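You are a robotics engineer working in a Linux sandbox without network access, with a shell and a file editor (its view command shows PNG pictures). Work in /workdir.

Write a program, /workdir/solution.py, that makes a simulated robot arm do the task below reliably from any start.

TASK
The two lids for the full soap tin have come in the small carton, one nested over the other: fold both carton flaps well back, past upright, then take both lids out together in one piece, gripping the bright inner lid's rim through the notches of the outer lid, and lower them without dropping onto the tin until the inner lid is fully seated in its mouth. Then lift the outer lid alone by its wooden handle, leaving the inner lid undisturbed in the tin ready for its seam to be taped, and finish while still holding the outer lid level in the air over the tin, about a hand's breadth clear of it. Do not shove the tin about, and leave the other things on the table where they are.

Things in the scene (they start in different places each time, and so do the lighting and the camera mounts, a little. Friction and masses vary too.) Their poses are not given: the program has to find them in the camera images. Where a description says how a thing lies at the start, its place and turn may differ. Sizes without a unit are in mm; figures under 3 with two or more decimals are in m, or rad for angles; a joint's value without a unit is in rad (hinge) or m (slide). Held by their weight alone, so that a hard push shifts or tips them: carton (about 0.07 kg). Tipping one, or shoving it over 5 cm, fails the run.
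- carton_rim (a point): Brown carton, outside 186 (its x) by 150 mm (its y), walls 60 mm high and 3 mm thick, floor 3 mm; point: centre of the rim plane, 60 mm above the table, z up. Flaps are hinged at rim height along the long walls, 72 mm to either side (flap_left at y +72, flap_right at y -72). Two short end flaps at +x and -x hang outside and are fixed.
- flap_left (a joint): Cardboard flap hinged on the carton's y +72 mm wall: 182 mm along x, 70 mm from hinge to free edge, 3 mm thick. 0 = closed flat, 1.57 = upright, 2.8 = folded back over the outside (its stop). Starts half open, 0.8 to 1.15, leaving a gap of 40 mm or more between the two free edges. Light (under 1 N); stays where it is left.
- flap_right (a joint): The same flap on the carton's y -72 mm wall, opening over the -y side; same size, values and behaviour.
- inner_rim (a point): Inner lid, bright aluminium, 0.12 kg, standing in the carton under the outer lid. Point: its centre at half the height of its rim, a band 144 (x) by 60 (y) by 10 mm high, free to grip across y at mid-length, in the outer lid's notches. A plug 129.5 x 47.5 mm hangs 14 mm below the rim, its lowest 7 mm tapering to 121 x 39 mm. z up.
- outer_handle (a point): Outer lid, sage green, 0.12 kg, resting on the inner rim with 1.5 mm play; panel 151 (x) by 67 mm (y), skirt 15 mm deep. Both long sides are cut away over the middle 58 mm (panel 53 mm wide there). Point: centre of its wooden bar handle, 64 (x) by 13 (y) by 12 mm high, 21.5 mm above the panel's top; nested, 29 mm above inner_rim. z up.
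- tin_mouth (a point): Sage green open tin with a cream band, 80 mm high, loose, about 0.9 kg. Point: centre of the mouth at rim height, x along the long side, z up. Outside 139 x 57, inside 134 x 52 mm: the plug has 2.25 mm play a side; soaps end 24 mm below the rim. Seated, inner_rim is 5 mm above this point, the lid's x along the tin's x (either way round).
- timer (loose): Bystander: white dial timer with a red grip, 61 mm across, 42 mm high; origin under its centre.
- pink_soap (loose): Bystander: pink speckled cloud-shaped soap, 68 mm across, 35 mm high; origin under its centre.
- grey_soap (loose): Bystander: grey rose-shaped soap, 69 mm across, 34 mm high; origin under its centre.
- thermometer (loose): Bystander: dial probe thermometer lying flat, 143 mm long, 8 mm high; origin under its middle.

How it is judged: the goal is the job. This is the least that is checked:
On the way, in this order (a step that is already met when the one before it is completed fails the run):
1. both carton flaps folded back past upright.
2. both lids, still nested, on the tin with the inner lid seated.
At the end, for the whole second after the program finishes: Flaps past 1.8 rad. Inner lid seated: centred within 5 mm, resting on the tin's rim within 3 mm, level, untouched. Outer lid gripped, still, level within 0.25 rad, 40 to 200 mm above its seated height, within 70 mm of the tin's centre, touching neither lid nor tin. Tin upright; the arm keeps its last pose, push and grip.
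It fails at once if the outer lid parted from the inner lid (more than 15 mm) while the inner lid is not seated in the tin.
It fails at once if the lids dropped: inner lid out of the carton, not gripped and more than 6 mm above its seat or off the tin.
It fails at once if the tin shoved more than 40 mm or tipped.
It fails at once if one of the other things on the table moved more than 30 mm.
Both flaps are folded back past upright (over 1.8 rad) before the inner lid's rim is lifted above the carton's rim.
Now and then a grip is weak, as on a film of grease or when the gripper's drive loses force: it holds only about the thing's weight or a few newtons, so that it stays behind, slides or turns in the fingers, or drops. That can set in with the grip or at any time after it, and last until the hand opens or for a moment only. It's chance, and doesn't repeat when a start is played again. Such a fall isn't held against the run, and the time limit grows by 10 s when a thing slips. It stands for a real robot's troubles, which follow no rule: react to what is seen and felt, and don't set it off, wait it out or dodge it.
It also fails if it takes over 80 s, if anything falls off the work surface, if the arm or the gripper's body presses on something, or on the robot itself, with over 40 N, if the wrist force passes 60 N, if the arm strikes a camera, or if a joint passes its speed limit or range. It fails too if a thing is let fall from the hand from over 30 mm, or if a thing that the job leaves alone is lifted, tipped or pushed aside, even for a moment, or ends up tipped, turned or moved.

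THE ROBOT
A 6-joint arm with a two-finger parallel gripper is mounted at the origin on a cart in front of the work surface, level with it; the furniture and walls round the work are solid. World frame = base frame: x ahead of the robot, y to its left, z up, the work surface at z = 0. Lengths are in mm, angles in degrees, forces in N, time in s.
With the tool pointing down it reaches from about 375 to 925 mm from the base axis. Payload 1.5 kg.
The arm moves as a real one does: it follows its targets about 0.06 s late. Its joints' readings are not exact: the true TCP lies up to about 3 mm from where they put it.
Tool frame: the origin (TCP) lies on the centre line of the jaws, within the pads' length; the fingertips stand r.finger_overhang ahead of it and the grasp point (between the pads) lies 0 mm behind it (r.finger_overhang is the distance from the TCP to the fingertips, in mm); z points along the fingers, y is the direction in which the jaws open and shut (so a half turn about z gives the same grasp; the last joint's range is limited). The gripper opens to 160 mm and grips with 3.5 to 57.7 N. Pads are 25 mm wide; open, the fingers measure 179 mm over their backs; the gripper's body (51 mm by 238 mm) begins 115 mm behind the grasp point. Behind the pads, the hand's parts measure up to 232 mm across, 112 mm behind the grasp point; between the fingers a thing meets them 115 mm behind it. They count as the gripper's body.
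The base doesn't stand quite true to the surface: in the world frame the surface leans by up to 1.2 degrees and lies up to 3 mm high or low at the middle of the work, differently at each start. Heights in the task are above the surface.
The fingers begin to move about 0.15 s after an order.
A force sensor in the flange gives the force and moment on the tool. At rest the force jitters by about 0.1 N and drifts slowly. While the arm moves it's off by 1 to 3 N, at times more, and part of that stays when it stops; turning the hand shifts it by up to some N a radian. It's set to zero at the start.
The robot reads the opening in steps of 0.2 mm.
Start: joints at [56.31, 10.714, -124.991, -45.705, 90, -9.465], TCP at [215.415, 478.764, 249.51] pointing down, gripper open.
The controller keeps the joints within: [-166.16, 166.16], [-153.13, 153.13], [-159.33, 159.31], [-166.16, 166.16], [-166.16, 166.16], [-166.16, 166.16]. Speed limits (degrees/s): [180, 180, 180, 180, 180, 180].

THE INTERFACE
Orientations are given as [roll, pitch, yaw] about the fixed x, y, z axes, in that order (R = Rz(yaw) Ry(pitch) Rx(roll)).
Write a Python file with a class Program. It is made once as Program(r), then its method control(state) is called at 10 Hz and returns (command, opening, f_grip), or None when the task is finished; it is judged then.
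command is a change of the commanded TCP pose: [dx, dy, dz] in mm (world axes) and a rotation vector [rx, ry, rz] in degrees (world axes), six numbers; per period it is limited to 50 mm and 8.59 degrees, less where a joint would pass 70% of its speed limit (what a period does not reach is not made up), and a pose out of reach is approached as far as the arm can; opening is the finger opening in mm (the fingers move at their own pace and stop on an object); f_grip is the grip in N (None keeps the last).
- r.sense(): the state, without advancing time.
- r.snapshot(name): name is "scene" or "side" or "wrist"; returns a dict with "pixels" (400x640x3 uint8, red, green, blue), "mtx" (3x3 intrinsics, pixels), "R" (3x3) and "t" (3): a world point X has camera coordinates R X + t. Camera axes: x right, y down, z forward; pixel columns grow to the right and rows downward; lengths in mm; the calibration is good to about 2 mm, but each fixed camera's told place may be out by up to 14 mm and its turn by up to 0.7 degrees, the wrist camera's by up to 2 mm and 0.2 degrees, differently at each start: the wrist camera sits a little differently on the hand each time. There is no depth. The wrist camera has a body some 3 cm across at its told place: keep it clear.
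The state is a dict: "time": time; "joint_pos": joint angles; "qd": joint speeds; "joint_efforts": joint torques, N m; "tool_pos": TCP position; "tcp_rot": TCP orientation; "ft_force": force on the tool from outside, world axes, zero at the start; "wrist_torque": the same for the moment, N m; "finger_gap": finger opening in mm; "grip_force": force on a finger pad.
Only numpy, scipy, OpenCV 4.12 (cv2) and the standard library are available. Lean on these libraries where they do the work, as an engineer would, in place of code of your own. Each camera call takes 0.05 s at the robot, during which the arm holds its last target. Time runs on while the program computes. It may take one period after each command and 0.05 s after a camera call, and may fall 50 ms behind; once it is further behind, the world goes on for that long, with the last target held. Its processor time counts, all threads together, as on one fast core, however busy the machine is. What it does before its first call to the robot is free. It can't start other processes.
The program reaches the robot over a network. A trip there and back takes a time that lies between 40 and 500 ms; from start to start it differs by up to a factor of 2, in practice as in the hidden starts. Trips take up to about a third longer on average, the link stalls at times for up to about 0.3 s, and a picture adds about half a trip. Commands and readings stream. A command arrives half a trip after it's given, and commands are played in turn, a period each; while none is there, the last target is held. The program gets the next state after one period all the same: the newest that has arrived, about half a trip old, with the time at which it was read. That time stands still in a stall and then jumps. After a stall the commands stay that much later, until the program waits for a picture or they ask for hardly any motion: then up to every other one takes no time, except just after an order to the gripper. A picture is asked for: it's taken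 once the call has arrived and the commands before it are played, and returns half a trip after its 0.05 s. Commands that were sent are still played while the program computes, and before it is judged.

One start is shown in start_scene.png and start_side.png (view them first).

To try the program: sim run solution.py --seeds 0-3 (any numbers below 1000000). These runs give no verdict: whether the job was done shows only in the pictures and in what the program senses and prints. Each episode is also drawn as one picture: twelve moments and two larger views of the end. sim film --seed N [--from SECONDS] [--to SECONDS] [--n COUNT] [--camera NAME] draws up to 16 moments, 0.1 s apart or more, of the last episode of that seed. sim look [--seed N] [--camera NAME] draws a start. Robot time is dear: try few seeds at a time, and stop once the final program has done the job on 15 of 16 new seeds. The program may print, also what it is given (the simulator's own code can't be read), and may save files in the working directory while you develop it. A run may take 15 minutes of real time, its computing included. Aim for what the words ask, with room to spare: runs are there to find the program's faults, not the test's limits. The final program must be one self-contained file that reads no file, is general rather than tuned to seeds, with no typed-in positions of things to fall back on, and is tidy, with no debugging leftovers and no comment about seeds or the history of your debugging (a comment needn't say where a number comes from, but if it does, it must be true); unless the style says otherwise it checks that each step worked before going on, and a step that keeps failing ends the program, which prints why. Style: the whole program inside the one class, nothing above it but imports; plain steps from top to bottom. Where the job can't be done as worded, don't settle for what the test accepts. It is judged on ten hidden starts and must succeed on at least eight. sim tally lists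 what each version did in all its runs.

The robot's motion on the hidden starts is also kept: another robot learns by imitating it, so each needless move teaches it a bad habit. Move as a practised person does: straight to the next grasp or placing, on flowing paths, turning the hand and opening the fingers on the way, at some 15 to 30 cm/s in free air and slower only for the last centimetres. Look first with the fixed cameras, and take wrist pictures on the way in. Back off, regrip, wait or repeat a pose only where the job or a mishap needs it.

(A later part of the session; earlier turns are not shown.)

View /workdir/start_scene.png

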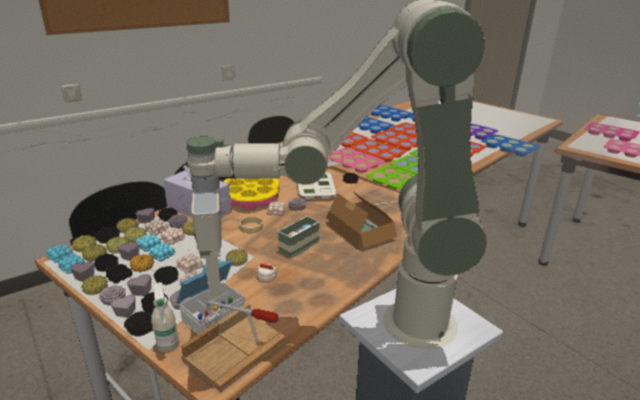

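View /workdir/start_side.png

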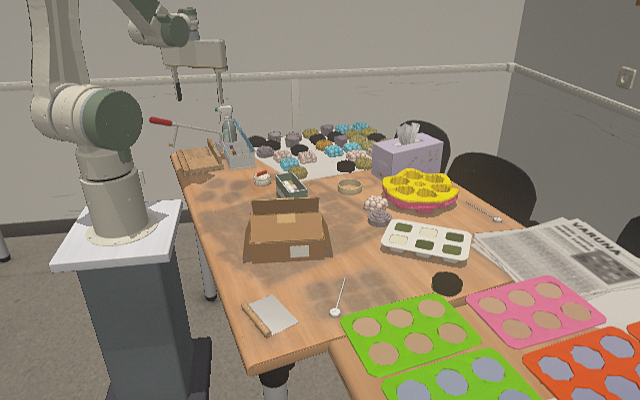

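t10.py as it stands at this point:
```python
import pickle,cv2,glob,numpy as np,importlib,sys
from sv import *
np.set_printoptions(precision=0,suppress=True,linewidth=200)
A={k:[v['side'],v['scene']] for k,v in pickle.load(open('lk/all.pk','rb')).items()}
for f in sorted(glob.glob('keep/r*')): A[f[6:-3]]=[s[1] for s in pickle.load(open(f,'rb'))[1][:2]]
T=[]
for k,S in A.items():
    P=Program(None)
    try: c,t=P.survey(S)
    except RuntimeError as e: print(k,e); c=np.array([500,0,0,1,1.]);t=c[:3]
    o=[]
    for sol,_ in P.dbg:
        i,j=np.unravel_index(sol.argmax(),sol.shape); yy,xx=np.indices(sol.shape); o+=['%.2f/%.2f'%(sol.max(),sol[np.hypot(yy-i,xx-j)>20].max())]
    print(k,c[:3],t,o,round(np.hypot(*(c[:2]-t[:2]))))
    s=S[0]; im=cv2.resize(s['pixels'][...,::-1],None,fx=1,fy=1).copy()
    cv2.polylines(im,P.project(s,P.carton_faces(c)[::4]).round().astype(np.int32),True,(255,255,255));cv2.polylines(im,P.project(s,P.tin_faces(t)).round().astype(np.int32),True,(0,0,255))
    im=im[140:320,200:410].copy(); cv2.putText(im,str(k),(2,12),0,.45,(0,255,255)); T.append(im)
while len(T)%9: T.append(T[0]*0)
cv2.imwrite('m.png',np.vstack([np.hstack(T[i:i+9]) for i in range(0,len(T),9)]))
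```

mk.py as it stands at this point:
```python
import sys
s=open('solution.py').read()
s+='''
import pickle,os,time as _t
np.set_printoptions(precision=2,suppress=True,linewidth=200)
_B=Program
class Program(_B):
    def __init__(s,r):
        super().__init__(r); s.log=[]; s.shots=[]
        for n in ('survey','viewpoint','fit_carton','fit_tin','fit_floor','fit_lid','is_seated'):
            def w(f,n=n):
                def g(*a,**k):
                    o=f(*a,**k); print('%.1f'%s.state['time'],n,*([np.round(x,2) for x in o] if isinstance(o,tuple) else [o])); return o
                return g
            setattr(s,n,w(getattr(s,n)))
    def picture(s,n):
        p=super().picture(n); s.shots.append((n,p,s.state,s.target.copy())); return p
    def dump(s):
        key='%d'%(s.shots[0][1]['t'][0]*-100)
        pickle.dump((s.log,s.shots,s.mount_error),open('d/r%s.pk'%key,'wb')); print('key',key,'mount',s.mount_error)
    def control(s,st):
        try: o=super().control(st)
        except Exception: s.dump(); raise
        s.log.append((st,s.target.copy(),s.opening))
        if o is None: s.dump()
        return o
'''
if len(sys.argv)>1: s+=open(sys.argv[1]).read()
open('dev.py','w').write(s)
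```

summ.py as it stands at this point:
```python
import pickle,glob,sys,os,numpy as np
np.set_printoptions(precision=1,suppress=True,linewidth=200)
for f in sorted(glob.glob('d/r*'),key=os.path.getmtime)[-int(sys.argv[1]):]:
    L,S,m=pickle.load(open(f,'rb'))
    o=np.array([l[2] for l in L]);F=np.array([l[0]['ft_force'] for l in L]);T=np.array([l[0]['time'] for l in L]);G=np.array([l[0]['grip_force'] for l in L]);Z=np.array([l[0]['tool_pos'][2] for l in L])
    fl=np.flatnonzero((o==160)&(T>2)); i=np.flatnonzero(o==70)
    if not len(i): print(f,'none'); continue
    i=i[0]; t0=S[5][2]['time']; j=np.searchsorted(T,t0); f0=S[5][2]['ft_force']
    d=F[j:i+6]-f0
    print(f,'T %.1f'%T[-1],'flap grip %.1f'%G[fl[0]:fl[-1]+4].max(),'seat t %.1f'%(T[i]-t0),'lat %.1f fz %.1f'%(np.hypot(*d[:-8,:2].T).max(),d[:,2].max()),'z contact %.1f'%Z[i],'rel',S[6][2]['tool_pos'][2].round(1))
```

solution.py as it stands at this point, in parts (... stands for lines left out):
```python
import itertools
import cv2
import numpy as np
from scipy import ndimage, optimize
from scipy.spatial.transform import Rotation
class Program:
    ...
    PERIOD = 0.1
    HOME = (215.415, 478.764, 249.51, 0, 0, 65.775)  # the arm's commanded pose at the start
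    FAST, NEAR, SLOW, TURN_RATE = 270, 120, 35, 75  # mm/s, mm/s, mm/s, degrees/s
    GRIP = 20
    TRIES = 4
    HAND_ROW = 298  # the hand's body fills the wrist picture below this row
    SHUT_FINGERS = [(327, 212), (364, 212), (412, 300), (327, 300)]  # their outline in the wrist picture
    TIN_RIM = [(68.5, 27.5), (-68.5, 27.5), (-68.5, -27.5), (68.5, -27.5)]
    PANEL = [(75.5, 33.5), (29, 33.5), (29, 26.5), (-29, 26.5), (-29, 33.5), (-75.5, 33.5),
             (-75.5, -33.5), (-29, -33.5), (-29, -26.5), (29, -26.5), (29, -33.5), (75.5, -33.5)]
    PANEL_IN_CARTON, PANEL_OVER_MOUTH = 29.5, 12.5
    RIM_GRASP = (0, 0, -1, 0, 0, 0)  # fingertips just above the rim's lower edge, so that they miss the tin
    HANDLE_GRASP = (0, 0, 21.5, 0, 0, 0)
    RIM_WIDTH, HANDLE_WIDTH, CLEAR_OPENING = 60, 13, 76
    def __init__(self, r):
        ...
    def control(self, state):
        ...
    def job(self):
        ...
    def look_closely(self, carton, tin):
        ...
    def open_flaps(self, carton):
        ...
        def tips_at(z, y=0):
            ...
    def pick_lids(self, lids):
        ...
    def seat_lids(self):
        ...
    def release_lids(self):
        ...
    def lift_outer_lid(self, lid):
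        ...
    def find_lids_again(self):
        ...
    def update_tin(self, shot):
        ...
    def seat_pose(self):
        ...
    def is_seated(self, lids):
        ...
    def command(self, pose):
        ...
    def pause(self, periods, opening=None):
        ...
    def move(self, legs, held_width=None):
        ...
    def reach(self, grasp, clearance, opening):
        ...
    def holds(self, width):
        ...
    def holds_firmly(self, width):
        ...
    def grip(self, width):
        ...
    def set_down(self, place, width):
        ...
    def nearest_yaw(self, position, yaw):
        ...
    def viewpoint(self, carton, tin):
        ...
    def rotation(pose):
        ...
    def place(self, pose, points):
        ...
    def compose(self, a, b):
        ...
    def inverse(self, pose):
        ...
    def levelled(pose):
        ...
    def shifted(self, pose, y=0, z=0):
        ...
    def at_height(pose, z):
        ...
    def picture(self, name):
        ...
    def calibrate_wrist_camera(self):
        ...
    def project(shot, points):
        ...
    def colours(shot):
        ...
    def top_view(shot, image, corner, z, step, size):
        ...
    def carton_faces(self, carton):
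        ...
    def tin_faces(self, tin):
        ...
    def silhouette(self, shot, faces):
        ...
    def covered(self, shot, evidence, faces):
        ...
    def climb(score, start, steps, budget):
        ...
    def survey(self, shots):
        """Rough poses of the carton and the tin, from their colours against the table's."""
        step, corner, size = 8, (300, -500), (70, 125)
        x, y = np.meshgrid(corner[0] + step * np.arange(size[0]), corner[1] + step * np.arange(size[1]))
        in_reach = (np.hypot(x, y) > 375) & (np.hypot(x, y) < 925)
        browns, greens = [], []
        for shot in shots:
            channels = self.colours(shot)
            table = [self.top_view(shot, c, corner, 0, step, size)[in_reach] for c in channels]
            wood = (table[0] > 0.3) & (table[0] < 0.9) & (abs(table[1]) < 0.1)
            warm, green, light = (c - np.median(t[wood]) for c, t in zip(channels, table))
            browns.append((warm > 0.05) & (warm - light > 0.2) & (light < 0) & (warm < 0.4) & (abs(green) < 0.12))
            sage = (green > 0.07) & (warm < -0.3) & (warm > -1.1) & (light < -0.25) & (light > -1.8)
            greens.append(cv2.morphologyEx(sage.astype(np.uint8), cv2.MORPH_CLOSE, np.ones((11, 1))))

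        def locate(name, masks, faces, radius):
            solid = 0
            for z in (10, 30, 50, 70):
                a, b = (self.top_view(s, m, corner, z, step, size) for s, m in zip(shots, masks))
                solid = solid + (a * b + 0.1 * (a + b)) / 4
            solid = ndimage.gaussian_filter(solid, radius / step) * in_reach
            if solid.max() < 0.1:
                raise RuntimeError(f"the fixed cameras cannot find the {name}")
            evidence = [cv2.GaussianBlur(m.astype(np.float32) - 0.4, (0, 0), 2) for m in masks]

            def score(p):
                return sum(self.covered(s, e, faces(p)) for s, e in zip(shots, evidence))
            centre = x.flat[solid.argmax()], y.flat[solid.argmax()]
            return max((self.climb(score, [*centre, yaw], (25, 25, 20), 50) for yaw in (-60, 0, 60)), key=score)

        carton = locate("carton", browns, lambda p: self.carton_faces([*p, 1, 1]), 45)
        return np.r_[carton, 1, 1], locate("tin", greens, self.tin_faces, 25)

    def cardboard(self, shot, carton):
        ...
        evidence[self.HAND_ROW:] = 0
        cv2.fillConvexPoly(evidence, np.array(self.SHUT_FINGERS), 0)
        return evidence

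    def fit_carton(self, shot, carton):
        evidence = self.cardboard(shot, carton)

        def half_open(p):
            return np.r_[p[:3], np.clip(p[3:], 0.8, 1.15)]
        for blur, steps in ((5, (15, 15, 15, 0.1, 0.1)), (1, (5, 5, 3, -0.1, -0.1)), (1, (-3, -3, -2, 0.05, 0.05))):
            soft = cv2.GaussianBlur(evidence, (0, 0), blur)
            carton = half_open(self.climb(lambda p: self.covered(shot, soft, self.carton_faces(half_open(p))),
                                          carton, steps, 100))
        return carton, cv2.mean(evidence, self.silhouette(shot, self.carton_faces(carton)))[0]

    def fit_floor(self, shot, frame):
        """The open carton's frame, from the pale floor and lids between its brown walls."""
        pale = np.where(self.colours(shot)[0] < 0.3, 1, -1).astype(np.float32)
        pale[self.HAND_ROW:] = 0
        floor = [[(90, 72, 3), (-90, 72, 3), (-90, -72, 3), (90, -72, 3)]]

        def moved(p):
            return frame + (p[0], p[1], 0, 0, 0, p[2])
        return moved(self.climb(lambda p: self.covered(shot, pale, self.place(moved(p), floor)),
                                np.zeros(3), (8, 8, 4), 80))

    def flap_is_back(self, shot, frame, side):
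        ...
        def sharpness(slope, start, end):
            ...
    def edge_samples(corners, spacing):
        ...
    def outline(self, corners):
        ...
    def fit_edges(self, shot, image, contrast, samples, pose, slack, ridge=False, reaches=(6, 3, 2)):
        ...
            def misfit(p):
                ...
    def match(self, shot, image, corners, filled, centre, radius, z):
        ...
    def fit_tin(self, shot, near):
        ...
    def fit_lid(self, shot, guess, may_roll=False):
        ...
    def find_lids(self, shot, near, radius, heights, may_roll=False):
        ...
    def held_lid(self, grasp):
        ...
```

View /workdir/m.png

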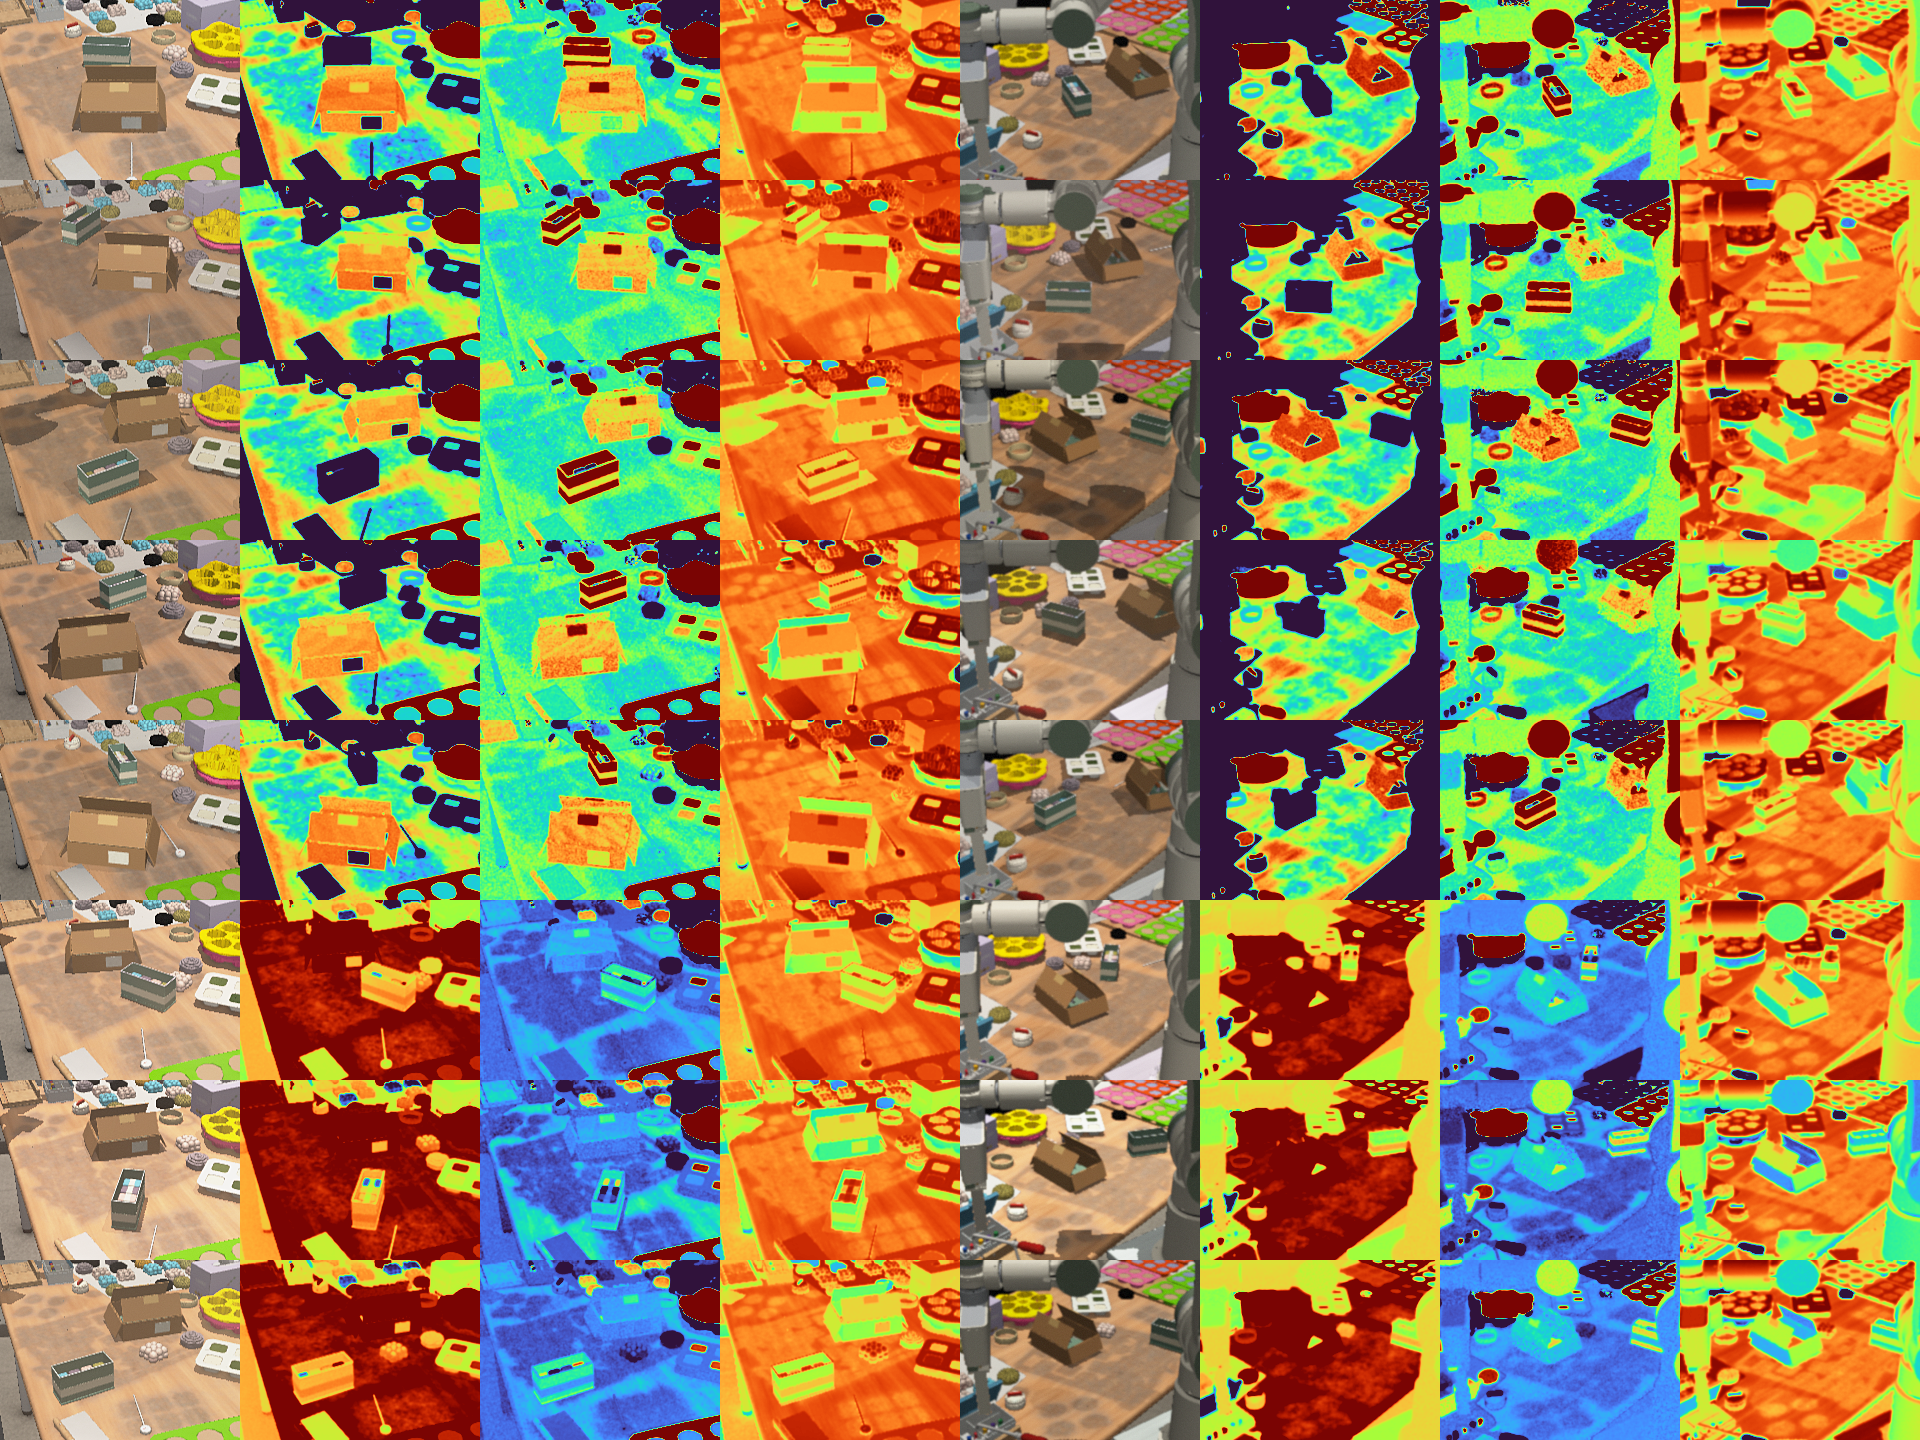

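```bash
cd /workdir; sed -i 's|browns.append(.*|brown = (warm > 0.08) \& (warm < 0.8) \& (green < 0.3) \& (light < 0.1)\n            browns.append(brown \& (green + 0.1 * warm - 0.04 * np.maximum(light, -0.5) > 0.065))|; s|(green > 0.13) & (warm < -0.55)|(green > 0.12) \& (warm < -0.3)|' sv.py; python3 t10.py
```

View /workdir/m.png

```text
100 [ 559. -136.   32.] [622. 100. -72.] ['0.89/0.26', '0.85/0.12'] 245
101 [569.  48.  -3.] [ 490. -209.   -0.] ['0.47/0.33', '1.11/0.11'] 268
102 [ 479. -210.   58.] [514. 123.  69.] ['0.81/0.10', '0.96/0.10'] 336
103 [528. -22. -21.] [ 592. -271.    2.] ['0.60/0.32', '0.80/0.10'] 258
104 [ 531. -250.  -11.] [518.  28. -16.] ['0.86/0.36', '0.85/0.14'] 278
105 [ 508. -279.  -22.] [570.  87.  14.] ['0.60/0.21', '1.11/0.11'] 371
106 [536.  36. -27.] [ 569. -239.   42.] ['0.51/0.15', '1.12/0.12'] 278
107 [ 534. -273.   -9.] [574.  63. -69.] ['0.75/0.26', '1.09/0.12'] 338
108 [ 547. -323.    2.] [556.   9.  45.] ['0.96/0.27', '1.12/0.12'] 331
109 [428. 108.  14.] [ 457. -161.   -2.] ['0.66/0.19', '1.10/0.10'] 271
110 [501. 132.   4.] [ 541. -196.  -36.] ['0.63/0.42', '0.76/0.10'] 330
111 [ 448. -219.   19.] [628.  -2.  35.] ['0.72/0.29', '1.12/0.10'] 282
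112 [ 451. -157.  -11.] [551.  68.   8.] ['0.36/0.26', '0.99/0.11'] 246
113 [ 516. -243.   -9.] [486. 131.  -4.] ['0.48/0.27', '0.91/0.12'] 375
114 [449. 111.   4.] [ 528. -216.  -11.] ['0.80/0.27', '1.01/0.11'] 336
115 [442.  67.  -2.] [ 477. -279.  -74.] ['0.80/0.20', '0.73/0.12'] 348
116 [ 436. -145.    8.] [417. 122. -50.] ['0.98/0.32', '0.76/0.12'] 267
117 [ 574. -153.  -18.] [431. 130.  55.] ['0.38/0.20', '1.11/0.13'] 316
118 [464.  31. -18.] [ 580. -239.  -42.] ['0.62/0.41', '0.69/0.12'] 294
119 [ 492. -150.  -26.] [471. 149.  20.] ['0.47/0.35', '0.99/0.12'] 299
120 [ 474. -239.   -5.] [ 483.   94. -102.] ['0.85/0.27', '0.77/0.15'] 334
121 [ 445. -141.   12.] [505. 112. 105.] ['0.99/0.33', '0.85/0.12'] 260
122 [ 484. -184.  -23.] [640.  43.  -1.] ['0.57/0.30', '1.06/0.12'] 275
123 [507.  30. -30.] [ 433. -301.    6.] ['0.54/0.47', '1.05/0.15'] 339
124 [ 464.   61. -101.] [ 586. -190.  -38.] ['0.33/0.10', '0.30/0.13'] 279
125 [ 472. -198.  -31.] [387. 230.  15.] ['0.49/0.31', '1.10/0.12'] 436
126 [ 558. -175.   23.] [476.  89.  53.] ['0.89/0.36', '1.11/0.11'] 277
127 [ 473. -240.    1.] [576. 115.  64.] ['0.89/0.29', '0.95/0.11'] 369
128 [448.  18.   3.] [ 592. -179.   83.] ['0.80/0.19', '0.60/0.13'] 243
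129 [583.  64.  26.] [ 593. -239.   70.] ['0.95/0.18', '0.67/0.11'] 302
130 [484.  40.  -5.] [ 461. -355.  -45.] ['0.39/0.26', '0.60/0.13'] 396
131 [480.   5.   8.] [ 579. -289.  -14.] ['0.72/0.19', '1.08/0.11'] 310
132 [624.  -5.   6.] [ 490. -295.   25.] ['0.77/0.38', '1.12/0.12'] 319
133 [ 488. -318.  -18.] [555.  74. 100.] ['0.38/0.33', '0.94/0.11'] 398
134 [ 447. -308.  -37.] [620.   7. -19.] ['0.59/0.42', '0.85/0.15'] 360
135 [609.  49.  21.] [ 513. -214.  -38.] ['0.82/0.24', '0.74/0.11'] 280
136 [ 400. -265.  -15.] [592.  56. -35.] ['0.84/0.17', '0.71/0.12'] 374
137 [ 535. -240.   82.] [437.  74.  50.] ['0.37/0.12', '0.74/0.10'] 330
138 [594. 100.  13.] [ 625. -161.  -50.] ['0.94/0.44', '0.88/0.18'] 263
139 [ 487. -110.   13.] [552. 111. -30.] ['0.94/0.28', '0.40/0.15'] 230
140 [ 440. -212.   10.] [633.  42. -28.] ['0.90/0.27', '0.78/0.11'] 319
141 [568.  29. -24.] [ 588. -219.   23.] ['0.30/0.16', '1.13/0.11'] 248
142 [539.  21.  84.] [ 522. -310.   82.] ['0.47/0.11', '0.11/0.10'] 331
143 [ 450. -282.   -9.] [487. 134.  85.] ['0.91/0.29', '0.80/0.15'] 418
144 [516.  51. -17.] [ 546. -273.    7.] ['0.64/0.35', '1.12/0.14'] 326
145 [607.  22.  81.] [ 417. -272.  -29.] ['0.25/0.08', '0.53/0.12'] 350
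146 [ 472. -281.   -3.] [574.  30.  23.] ['0.76/0.24', '1.11/0.11'] 328
147 [ 542.  -24. -100.] [ 561. -298.   31.] ['0.30/0.11', '1.11/0.10'] 274
57006 [476. 133. -95.] [ 498. -148.   46.] ['0.27/0.18', '1.08/0.10'] 281
57392 [ 571. -252.   62.] [620. 139.   1.] ['0.53/0.11', '1.01/0.14'] 394
57576 [388. 145.  67.] [ 432. -233.  -54.] ['0.62/0.15', '0.59/0.10'] 381
57577 [ 452. -140.   39.] [586.  90.  96.] ['0.95/0.28', '0.80/0.15'] 267
58128 [ 560. -271.  -37.] [553.  25. -14.] ['0.56/0.37', '0.85/0.17'] 297
58582 [604. 129.  34.] [ 475. -134. -108.] ['1.01/0.22', '0.74/0.18'] 293
58712 [421.  66.   6.] [ 553. -342.  -81.] ['0.66/0.11', '0.63/0.14'] 429
59037 [ 457. -292.  -19.] [574. 126. -52.] ['0.84/0.36', '0.91/0.16'] 434
59533 [ 505. -131.   14.] [511. 147.   1.] ['0.75/0.24', '0.89/0.15'] 278
59905 [ 483. -234.  -26.] [449.  20.  35.] ['0.59/0.15', '0.88/0.16'] 256
59921 [604. -12.   6.] [ 490. -279.   40.] ['0.92/0.33', '1.07/0.10'] 290
60799 [ 541. -272. -100.] [ 582.   86. -108.] ['0.29/0.07', '0.44/0.11'] 361
```

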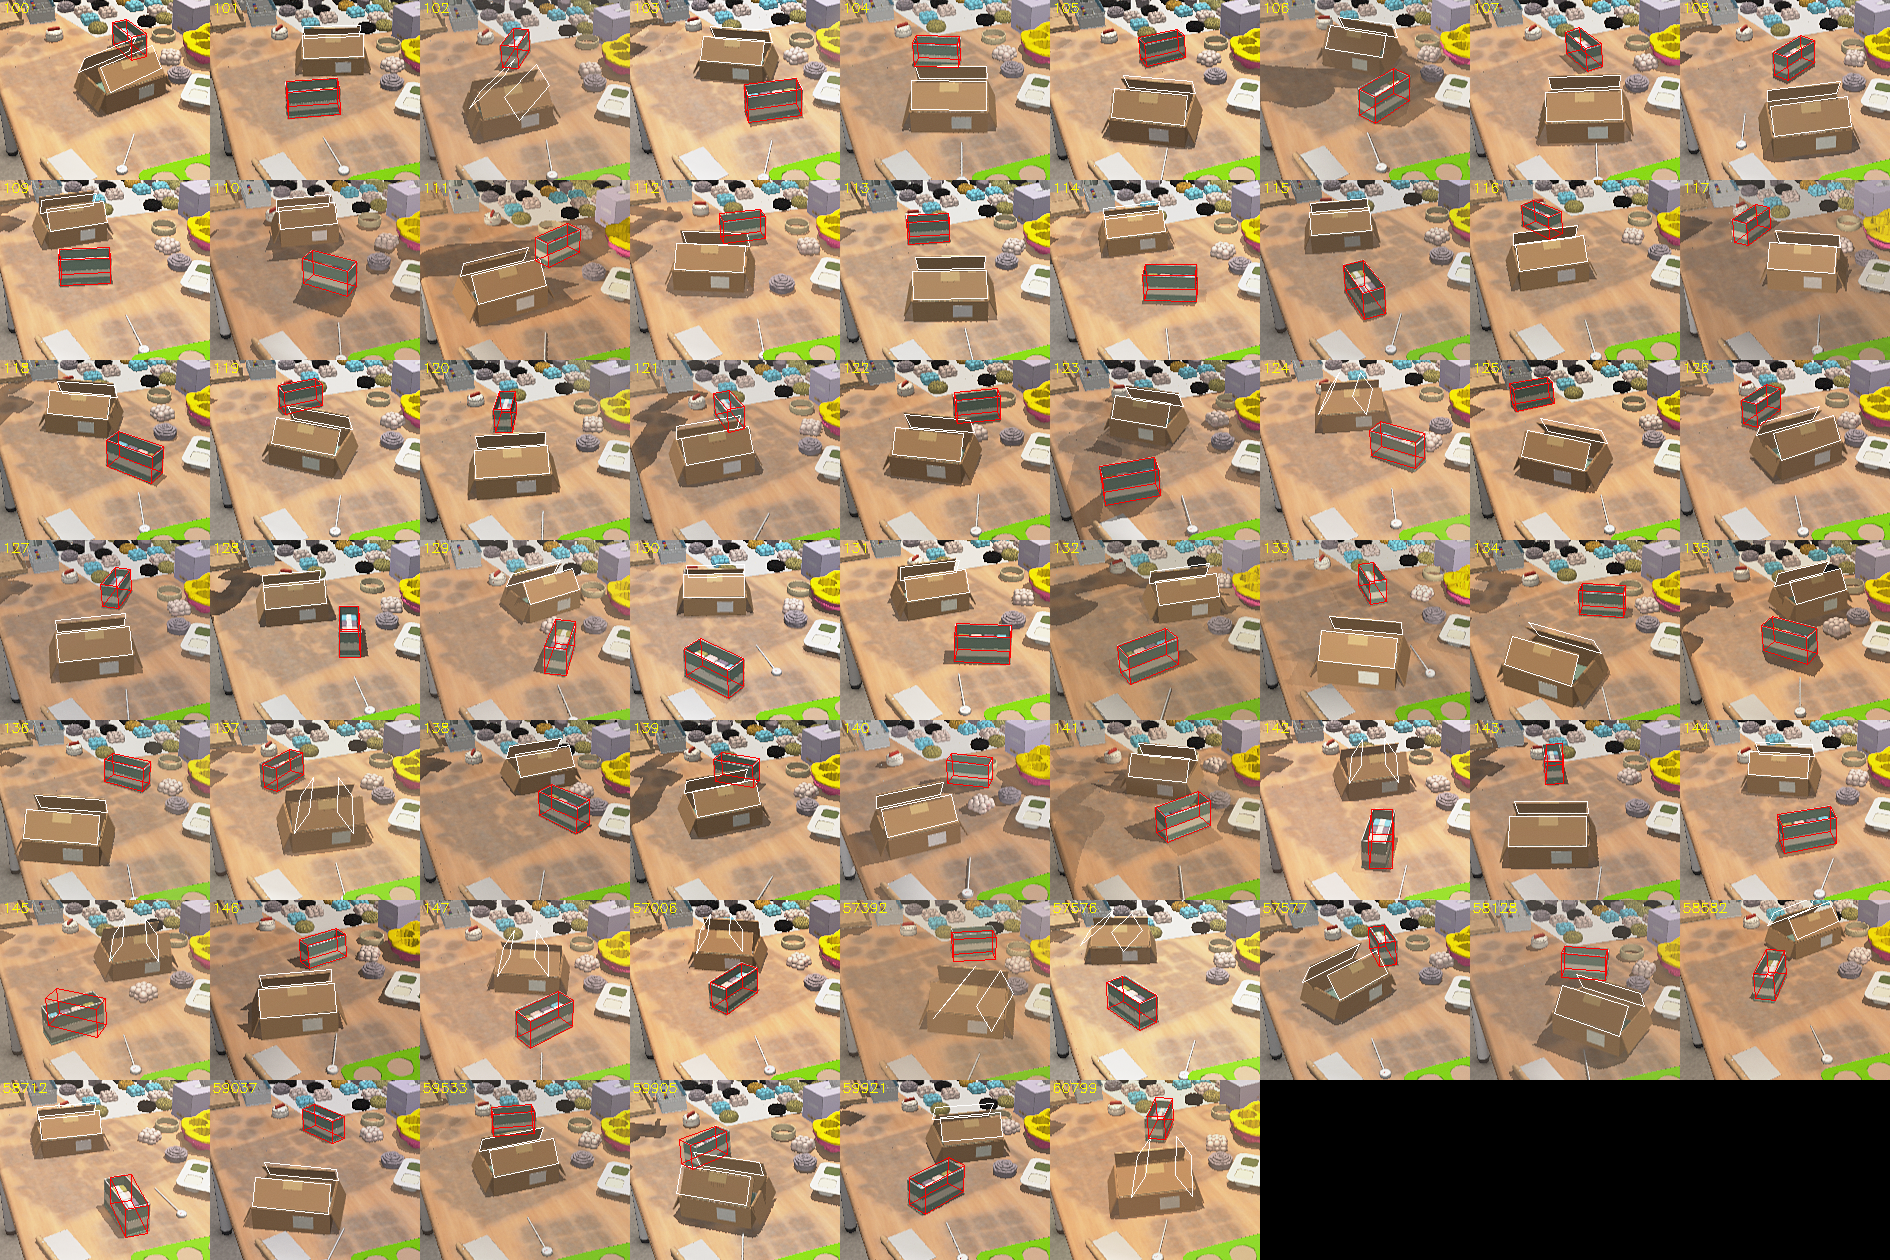

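```bash
cd /workdir; cat > t12.py <<'E'
import pickle,cv2,glob,numpy as np
from sv import *
import solution
np.set_printoptions(precision=2,suppress=True,linewidth=200)
A={k:[v['side'],v['scene']] for k,v in pickle.load(open('lk/all.pk','rb')).items()}
for f in sorted(glob.glob('keep/r*')): A[f[6:-3]]=[s[1] for s in pickle.load(open(f,'rb'))[1][:2]]
fix={102:[476,-213,11],124:[477,52,0],137:[533,-244,6],142:[536,32,9],145:[615,15,10],147:[558,-37,-15],'57006':[503,97,-17],'57392':[565,-260,-15],'57576':[407,135,-5],'60799':[517,-272,1]}
GT={};X=[];Y=[];C=[];TS=[]
for k,S in A.items():
    P=Program(None);c,t=P.survey(S)
    if k in fix: c[:3]=fix[k]
    GT[k]=(c,t)
    for ci,s in enumerate(S):
        ch=P.colours(s); table=[P.top_view(s,c_,(300,-500),0,8,(70,125)) for c_ in ch]; wood=(table[0]>.25)&(table[0]<1)&(abs(table[1])<.1)
        w,g,l=(c_-np.median(t_[wood]) for c_,t_ in zip(ch,table)); m=np.median(table[0][wood]); w/=m;g/=m
        sil=P.silhouette(s,P.carton_faces(c)); pos=cv2.erode(sil,np.ones((9,9)))>0
        neg=(P.silhouette(s,np.array([[(330,-450,0),(760,-450,0),(760,400,0),(330,400,0)]],float))>0)&~(cv2.dilate(sil,np.ones((15,15)))>0)
        gate=(w>-.1)&(w<.8)&(abs(g)<.3)
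        for msk,y in((pos,1),(neg,0)):
            F=np.c_[w[msk&gate],g[msk&gate],l[msk&gate]]; F=F[np.random.randint(len(F),size=400 if y else 1000)]; X.append(F);Y.append(np.full(len(F),y));C.append(np.full(len(F),ci))
        tm=(cv2.erode(P.silhouette(s,P.tin_faces(t)),np.ones((5,5)))>0); TS.append([ci,*np.percentile(w[tm],[15,60]),np.percentile(g[tm],70),*np.percentile(l[tm],[10,50])])
pickle.dump(GT,open('gt.pk','wb'))
X=np.vstack(X);Y=np.concatenate(Y);C=np.concatenate(C)
TS=np.array(TS);print(np.percentile(TS,[0,5,50,95,100],axis=0))
for nm,F in(('lin',np.c_[X,np.ones(len(X))]),('clip',np.c_[np.minimum(X[:,0],.3),np.minimum(X[:,1],.1),np.maximum(X[:,2],-.4),np.ones(len(X))])):
  for sel in(C==0,C==1,C>=0):
    r=optimize.minimize(lambda b:np.logaddexp(0,-(2*Y[sel]-1)*(F[sel]@b)).mean(),np.zeros(F.shape[1])); p=F@r.x>0
    rec=[p[(Y==1)][i*400:(i+1)*400].mean() for i in range(120)]; fp=[p[(Y==0)][i*1000:(i+1)*1000].mean() for i in range(120)]
    print(nm,r.x,round(r.fun,3),np.percentile(rec,[0,5,50]),np.percentile(fp,[50,95,100]))
E
python3 t12.py
```

```text
[[ 0.   -1.17 -1.05  0.09 -1.04 -0.81]
 [ 0.   -1.13 -1.    0.15 -0.87 -0.69]
 [ 0.5  -1.02 -0.86  0.24 -0.57 -0.41]
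 [ 1.   -0.76 -0.64  0.29 -0.19 -0.07]
 [ 1.   -0.67 -0.56  0.32 -0.12  0.05]]
lin [ 22.66  62.57 -17.59  -7.56] 0.057 [0.52 0.96 1.  ] [0.03 0.1  0.25]
lin [ 22.5   51.73 -10.76 -10.62] 0.042 [0.01 0.17 0.95] [0.   0.01 0.08]
lin [ 14.87  54.27 -12.98  -6.81] 0.075 [0.28 0.71 1.  ] [0.01 0.05 0.19]
clip [ 22.32  89.3  -21.81  -8.32] 0.052 [0.59 0.92 1.  ] [0.02 0.1  0.22]
clip [ 25.24 111.05 -15.34 -13.55] 0.027 [0.04 0.34 0.96] [0.   0.01 0.06]
clip [ 15.62  82.16 -17.62  -7.9 ] 0.061 [0.44 0.77 1.  ] [0.01 0.04 0.18]
```

```bash
cd /workdir; python3 - <<'E'
s=open('sv.py').read()
a=s.index("            brown = (warm"); b=s.index("            greens.append")
s=s[:a]+'''            brown = np.minimum(warm, 0.3) + 5 * np.minimum(green, 0.1) - 1.1 * np.maximum(light, -0.4)
            browns.append(np.clip(4 * (brown - 0.38), 0, 1) * (warm > -0.1) * (warm < 0.8) * (green < 0.3))
            sage = (green > 0.09) & (warm < -0.4) & (warm > -1.5) & (light < 0.15) & (light > -1.8)
'''+s[b:]
open('sv.py','w').write(s)
E
cat > t13.py <<'E'
import pickle,cv2,glob,numpy as np
from sv import *
np.set_printoptions(precision=0,suppress=True,linewidth=200)
A={k:[v['side'],v['scene']] for k,v in pickle.load(open('lk/all.pk','rb')).items()}
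for f in sorted(glob.glob('keep/r*')): A[f[6:-3]]=[s[1] for s in pickle.load(open(f,'rb'))[1][:2]]
GT=pickle.load(open('gt.pk','rb'));I=[]
for k,S in A.items():
    P=Program(None); c,t=P.survey(S); o=[]
    for sol,_ in P.dbg:
        i,j=np.unravel_index(sol.argmax(),sol.shape); yy,xx=np.indices(sol.shape); o+=[sol.max(),(sol*(np.hypot(yy-i,xx-j)>22)).max()]
    if k not in GT: print(k,c,t,np.array(o)*100); continue
    e=c-GT[k][0]; e[2]=(e[2]+90)%180-90; et=t[:2]-GT[k][1][:2]
    if abs(e).max()>15 or abs(et).max()>15 or o[0]<1.7*o[1] or o[2]<2.5*o[3]:
        print(k,e[:3],et,np.array(o)*100)
        I.append(np.hstack([(s['pixels'][...,::-1]//2+np.dstack([0*m,g*120,m*120]).astype(np.uint8))[130:330,140:470] for s,m,g in zip(S,P.dbg[0][1],P.dbg[1][1])]))
while len(I)%3: I.append(I[0]*0)
cv2.imwrite('m.png',np.vstack([np.hstack(I[i:i+3]) for i in range(0,len(I),3)]))
E
python3 t13.py
```

View /workdir/m.png

```text
117 [1. 1. 3.] [ 1. -0.] [ 36.  26. 112.  11.]
119 [-1. -1. -0.] [-1. -1.] [ 64.  41. 102.  12.]
123 [-0. -0. -1.] [-1. -1.] [ 61.  49. 106.  12.]
133 [1. 1. 1.] [ 0. -2.] [42. 26. 95. 11.]
145 [-7.  5.  1.] [ -6. -23.] [ 87.  23. 102.  14.]
57006 [ 1. -0. -1.] [-1. -0.] [ 66.  42. 109.  10.]
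57392 [-6. 25.  2.] [0. 1.] [ 47.  19. 103.  12.]
58128 [-1.  1.  1.] [ 0. -0.] [61. 37. 86. 15.]
```

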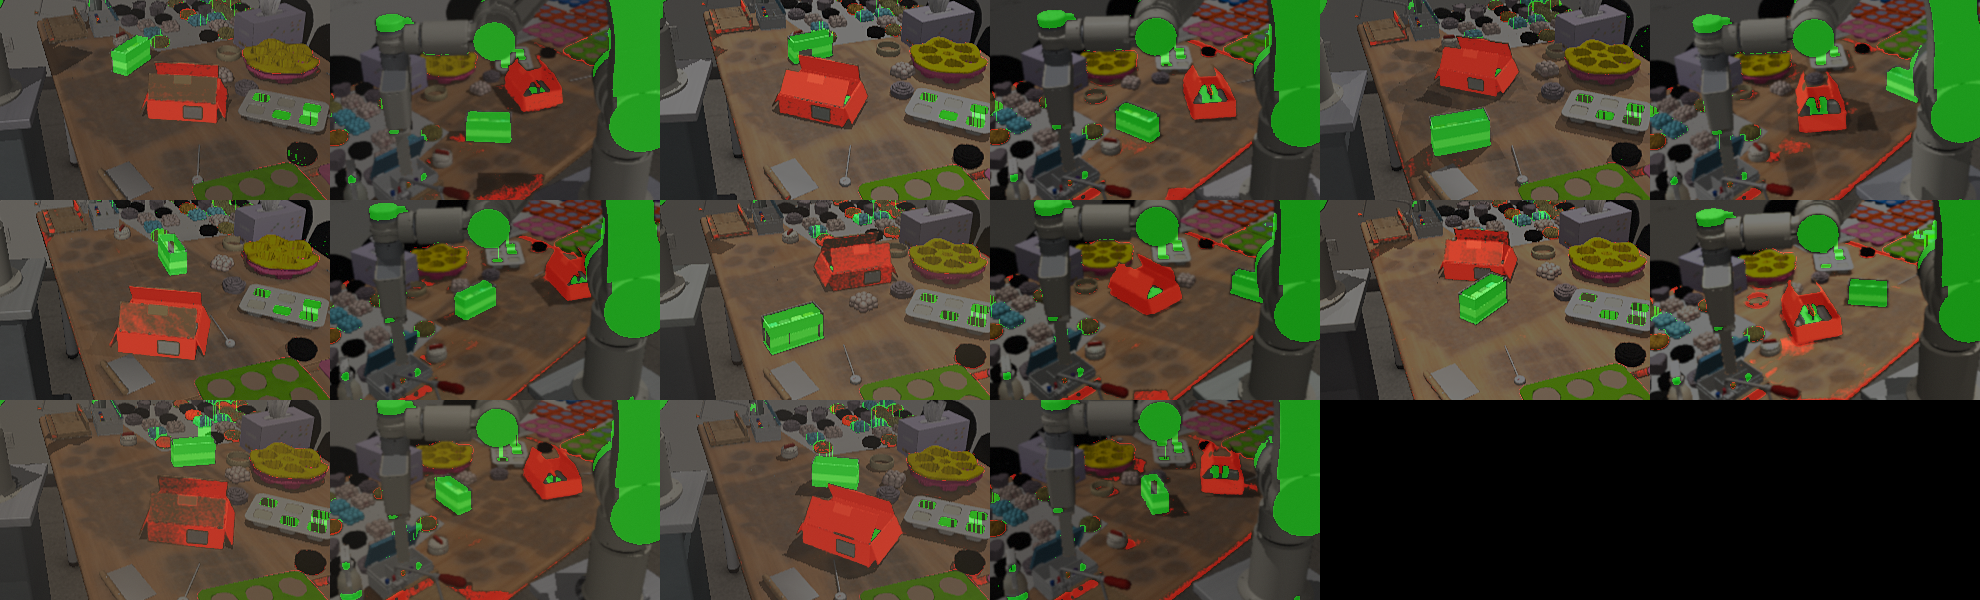

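```bash
cd /workdir; python3 - <<'E'
s=open('sv.py').read()
def rep(a,b):
    global s
    assert s.count(a)==1,a
    s=s.replace(a,b)
rep("""            centre = x.flat[solid.argmax()], y.flat[solid.argmax()]
            return max((self.climb(score, [*centre, yaw], (25, 25, 20), 50) for yaw in (-60, 0, 60)), key=score)
""","""            peaks = (solid == ndimage.maximum_filter(solid, 15)) & (solid > 0.75 * solid.max())
            starts = [(*centre, yaw) for centre in zip(x[peaks][:3], y[peaks][:3]) for yaw in (-60, 0, 60)]
            return max((self.climb(score, np.array(start), (25, 25, 20), 50) for start in starts), key=score)
""")
rep("x[peaks][:3], y[peaks][:3]","x[peaks], y[peaks]")
rep("""        def half_open(p):
            return np.r_[p[:3], np.clip(p[3:], 0.8, 1.15)]
        for blur, steps in ((5, (15, 15, 15, 0.1, 0.1)), (1, (5, 5, 3, -0.1, -0.1)), (1, (-3, -3, -2, 0.05, 0.05))):
            soft = cv2.GaussianBlur(evidence, (0, 0), blur)
            carton = half_open(self.climb(lambda p: self.covered(shot, soft, self.carton_faces(half_open(p))),
                                          carton, steps, 100))
        return carton, cv2.mean(evidence, self.silhouette(shot, self.carton_faces(carton)))[0]
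""","""        def half_open(p):
            return np.r_[p[:3], np.clip(p[3:], 0.8, 1.15)]
        stages = ((5, (15, 15, 15, 0.1, 0.1)), (1, (5, 5, 3, -0.1, -0.1)), (1, (-3, -3, -2, 0.05, 0.05)))
        fits = []
        for turn in (0, 60, -60):
            pose = carton + (0, 0, turn, 0, 0)
            for blur, steps in stages:
                soft = cv2.GaussianBlur(evidence, (0, 0), blur)
                pose = half_open(self.climb(lambda p: self.covered(shot, soft, self.carton_faces(half_open(p))),
                                            pose, steps, 100))
            fits.append((pose, cv2.mean(evidence, self.silhouette(shot, self.carton_faces(pose)))[0]))
            if fits[-1][1] > 0.75:
                break
        return max(fits, key=lambda fit: fit[1])
""")
open('sv.py','w').write(s)
rep("            self.dbg=getattr(self,'dbg',[])+[(solid,masks)]\n","")
open('solution.py','w').write(s)
E
python3 t13.py; python3 mk.py; sim run dev.py --seeds 10-17 | grep -v -e survey -e viewpoint -e printed -e drawn; python3 summ.py 8
```

```text
117 [1. 1. 3.] [ 1. -0.] [ 36.  26. 112.  11.]
119 [-1. -2.  0.] [-1. -1.] [ 64.  41. 102.  12.]
123 [-0. -0. -1.] [-1. -1.] [ 61.  49. 106.  12.]
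133 [1. 1. 1.] [ 0. -2.] [42. 26. 95. 11.]
145 [-7.  5.  1.] [ -6. -23.] [ 87.  23. 102.  14.]
57006 [ 1. -0. -1.] [-1. -0.] [ 66.  42. 109.  10.]
57392 [-6. 25.  2.] [0. 1.] [ 47.  19. 103.  12.]
58128 [-1.  1.  1.] [ 0. -0.] [61. 37. 86. 15.]
seed 10: ran (17.32 s, 0.39 s of it while the program computed)
  peaks (forces smoothed over 0.04 s; joint_speed as a share of its limit): {'wrist_N': 9.76, 'joint_speed': 0.23}
    3.9 fit_carton [ 560.73 -241.61  -14.      1.15    0.82] 0.85
    3.9 fit_tin [622.03 134.82  81.56   0.87   0.42   5.76] 1.0
    6.9 fit_lid [ 559.63 -241.21   28.09    0.01   -0.84  167.74] 0.97
    6.9 fit_floor [ 559.26 -241.34   -1.41    0.      0.    -14.64]
    11.1 fit_lid [ 0.07 -0.23  0.77 -0.    0.47  0.04] 0.7
    13.7 fit_lid [623.17 134.65  93.29   0.     0.56   5.7 ] 0.7
    13.7 is_seated True
    16.0 fit_lid [ -0.14   0.51 -22.58   0.     0.07  -0.04] 0.64
    Done: inner lid seated, outer lid held over the tin.
    key 57392 mount [-0.96  0.5   1.12]
seed 11: ran (16.39 s, 0.46 s of it while the program computed)
  peaks (forces smoothed over 0.04 s; joint_speed as a share of its limit): {'wrist_N': 8.19, 'joint_speed': 0.22}
    3.7 fit_carton [ 557.83 -275.32  -36.87    1.03    0.94] 0.9
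    3.7 fit_tin [555.7   19.88  74.41   0.02   0.07 163.84] 1.0
    6.9 fit_lid [ 558.91 -273.7    25.61    0.     -0.55  140.66] 1.0
    6.9 fit_floor [ 555.66 -274.65   -3.89    0.      0.    -37.  ]
    10.7 fit_lid [ 0.09  0.02  0.91 -0.   -0.69  0.17] 0.67
    12.7 fit_lid [556.77  19.52  87.4   -0.    -0.73 -16.01] 0.7
    12.7 is_seated True
    15.1 fit_lid [  0.2    0.02 -20.9   -0.    -0.45  -0.07] 0.64
    Done: inner lid seated, outer lid held over the tin.
    key 58128 mount [1.02 1.16 0.52]
seed 12: ran (16.33 s, 0.4 s of it while the program computed)
  peaks (forces smoothed over 0.04 s; joint_speed as a share of its limit): {'wrist_N': 8.99, 'joint_speed': 0.25}
    3.7 fit_carton [ 539.27 -205.38    7.73    0.91    1.  ] 0.86
    3.7 fit_tin [570.65 117.42  78.79  -0.03  -0.18   3.39] 1.0
    6.6 fit_lid [ 534.37 -214.06   29.63   -0.     -0.31   10.55] 0.85
    6.6 fit_floor [ 537.25 -206.98    0.13    0.      0.      7.54]
    10.5 fit_lid [-0.14 -0.7   1.24 -0.   -1.19  0.09] 0.69
    12.8 fit_lid [571.83 116.61  90.42  -0.    -1.13   3.49] 0.7
    12.8 is_seated True
    15.0 fit_lid [  0.17   0.06 -22.11  -0.    -1.72  -0.11] 0.65
    Done: inner lid seated, outer lid held over the tin.
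    key 58506 mount [ 0.02 -0.54 -1.63]
seed 13: ran (15.38 s, 0.42 s of it while the program computed)
  peaks (forces smoothed over 0.04 s; joint_speed as a share of its limit): {'wrist_N': 13.41, 'joint_speed': 0.45}
    3.1 fit_carton [463.66 101.63 -30.11   1.15   0.93] 0.89
    3.1 fit_tin [ 511.75 -183.08   78.5     0.36    0.28   58.79] 1.0
    5.9 fit_lid [463.6   91.8   30.29  -0.    -0.67 152.09] 0.85
    5.9 fit_floor [464.36  99.84   0.79   0.     0.   149.95]
    9.8 fit_lid [ 0.66 -0.56  1.04 -0.   -1.48  0.15] 0.69
    11.8 fit_lid [ 512.95 -183.83   91.42    0.     -0.29   58.91] 0.7
    11.8 is_seated True
    14.1 fit_lid [  0.21   0.42 -22.02   0.    -0.72  -0.1 ] 0.64
    Done: inner lid seated, outer lid held over the tin.
    key 59652 mount [ 1.37 -0.   -1.14]
seed 14: ran (16.3 s, 0.33 s of it while the program computed)
  peaks (forces smoothed over 0.04 s; joint_speed as a share of its limit): {'wrist_N': 12.33, 'joint_speed': 0.22}
    3.2 fit_carton [633.22  81.   -12.72   1.03   1.1 ] 0.93
    3.2 fit_tin [ 501.8  -349.87   79.74   -0.18    0.21  101.34] 1.0
    6.3 fit_lid [626.87  83.47  26.49   0.     0.45 166.47] 0.85
    6.3 fit_floor [630.94  79.82  -3.01   0.     0.   -12.79]
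    10.8 fit_lid [-1.44  1.14  1.25 -0.   -0.88 -0.01] 0.65
    12.8 fit_lid [ 503.71 -350.4    92.33    0.     -0.86  -78.61] 0.67
    12.8 is_seated True
    15.0 fit_lid [ -0.06   0.38 -21.76  -0.    -0.76  -0.02] 0.64
    Done: inner lid seated, outer lid held over the tin.
    key 59235 mount [ 0.67  0.71 -0.09]
seed 15: ran (18.55 s, 0.52 s of it while the program computed)
  peaks (forces smoothed over 0.04 s; joint_speed as a share of its limit): {'wrist_N': 12.25, 'joint_speed': 0.27}
    3.3 fit_carton [533.39 -97.25  10.41   1.13   0.8 ] 0.83
    3.3 fit_tin [440.27 108.59  79.27   0.8   -0.04  20.98] 1.0
    6.1 fit_lid [539.92 -96.9   25.03   0.     0.29   7.09] 1.0
    6.1 fit_floor [534.55 -98.07  -4.47   0.     0.    10.33]
    10.1 fit_lid [ 0.68 -0.35  1.18  0.   -0.27  0.03] 0.7
    12.3 fit_lid [441.2  108.1   91.37   0.    -0.59  21.02] 0.7
    12.3 is_seated True
    The outer lid is not held firmly: taking it again.
    14.5 fit_tin [425.04 103.04  93.69  -0.04   0.04  20.98] 0.42
    14.5 fit_lid [440.09 108.33  91.81   1.07   0.06  20.94] 1.0
    14.5 fit_lid [440.08 108.34  91.85   0.9    0.03  20.94] 1.0
    17.2 fit_lid [ -0.27   0.55 -22.45   0.    -0.66  -0.07] 0.64
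    Done: inner lid seated, outer lid held over the tin.
    key 59624 mount [-1.56 -0.1  -1.19]
seed 16: ran (16.23 s, 0.4 s of it while the program computed)
  peaks (forces smoothed over 0.04 s; joint_speed as a share of its limit): {'wrist_N': 11.58, 'joint_speed': 0.27}
    3.1 fit_carton [553.   117.44  15.98   1.11   0.88] 0.89
    3.1 fit_tin [ 586.03 -278.5    83.45    0.52    0.07  129.95] 1.0
    6.1 fit_lid [558.   111.83  29.49   0.     0.56  19.33] 1.0
    6.1 fit_floor [552.74 116.03  -0.01   0.     0.    15.95]
    10.4 fit_lid [-0.69  0.85  0.59 -0.   -0.01  0.12] 0.67
    12.7 fit_lid [ 587.44 -278.68   95.56   -0.     -0.26  -49.93] 0.69
    12.7 is_seated True
    14.9 fit_lid [ -0.02  -0.03 -21.95  -0.    -0.53  -0.05] 0.64
    Done: inner lid seated, outer lid held over the tin.
    key 57652 mount [-0.03  1.14 -0.83]
seed 17: ran (18.05 s, 0.42 s of it while the program computed)
  peaks (forces smoothed over 0.04 s; joint_speed as a share of its limit): {'wrist_N': 9.73, 'joint_speed': 0.26}
    4.1 fit_carton [ 488.11 -300.97   -5.47    0.8     1.02] 0.84
    4.1 fit_tin [527.34 133.07  82.9    0.86  -0.01   6.82] 1.0
    7.4 fit_lid [ 488.21 -306.59   24.49   -0.01   -0.11  177.45] 1.0
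    7.4 fit_floor [ 486.36 -297.34   -5.01    0.      0.     -5.47]
    11.9 fit_lid [-0.19 -0.09  0.49  0.   -0.47  0.05] 0.69
    14.3 fit_lid [528.31 132.87  94.27   0.    -0.76   6.89] 0.7
    14.3 is_seated True
    16.7 fit_lid [  0.31   0.24 -20.6   -0.    -0.3   -0.06] 0.64
    Done: inner lid seated, outer lid held over the tin.
    key 56071 mount [-0.11 -0.98 -2.07]
8 run
d/r58506.pk T 14.8 flap grip 1.1 seat t 1.8 lat 1.1 fz 10.3 z contact 89.0 rel 87.7
d/r59652.pk T 13.7 flap grip 1.0 seat t 1.4 lat 1.3 fz 15.8 z contact 90.9 rel 90.1
d/r57392.pk T 15.7 flap grip 0.9 seat t 1.8 lat 0.8 fz 11.9 z contact 92.3 rel 91.0
d/r58128.pk T 14.8 flap grip 0.9 seat t 1.5 lat 1.0 fz 9.3 z contact 86.4 rel 85.1
d/r59235.pk T 14.8 flap grip 0.8 seat t 1.6 lat 1.4 fz 13.6 z contact 91.3 rel 90.2
d/r57652.pk T 14.7 flap grip 1.0 seat t 1.8 lat 1.3 fz 12.8 z contact 94.6 rel 93.1
d/r56071.pk T 16.4 flap grip 2.2 seat t 1.8 lat 1.9 fz 10.5 z contact 94.0 rel 92.8
d/r59624.pk T 17.0 flap grip 0.8 seat t 1.7 lat 1.3 fz 14.4 z contact 90.1 rel 89.2
```

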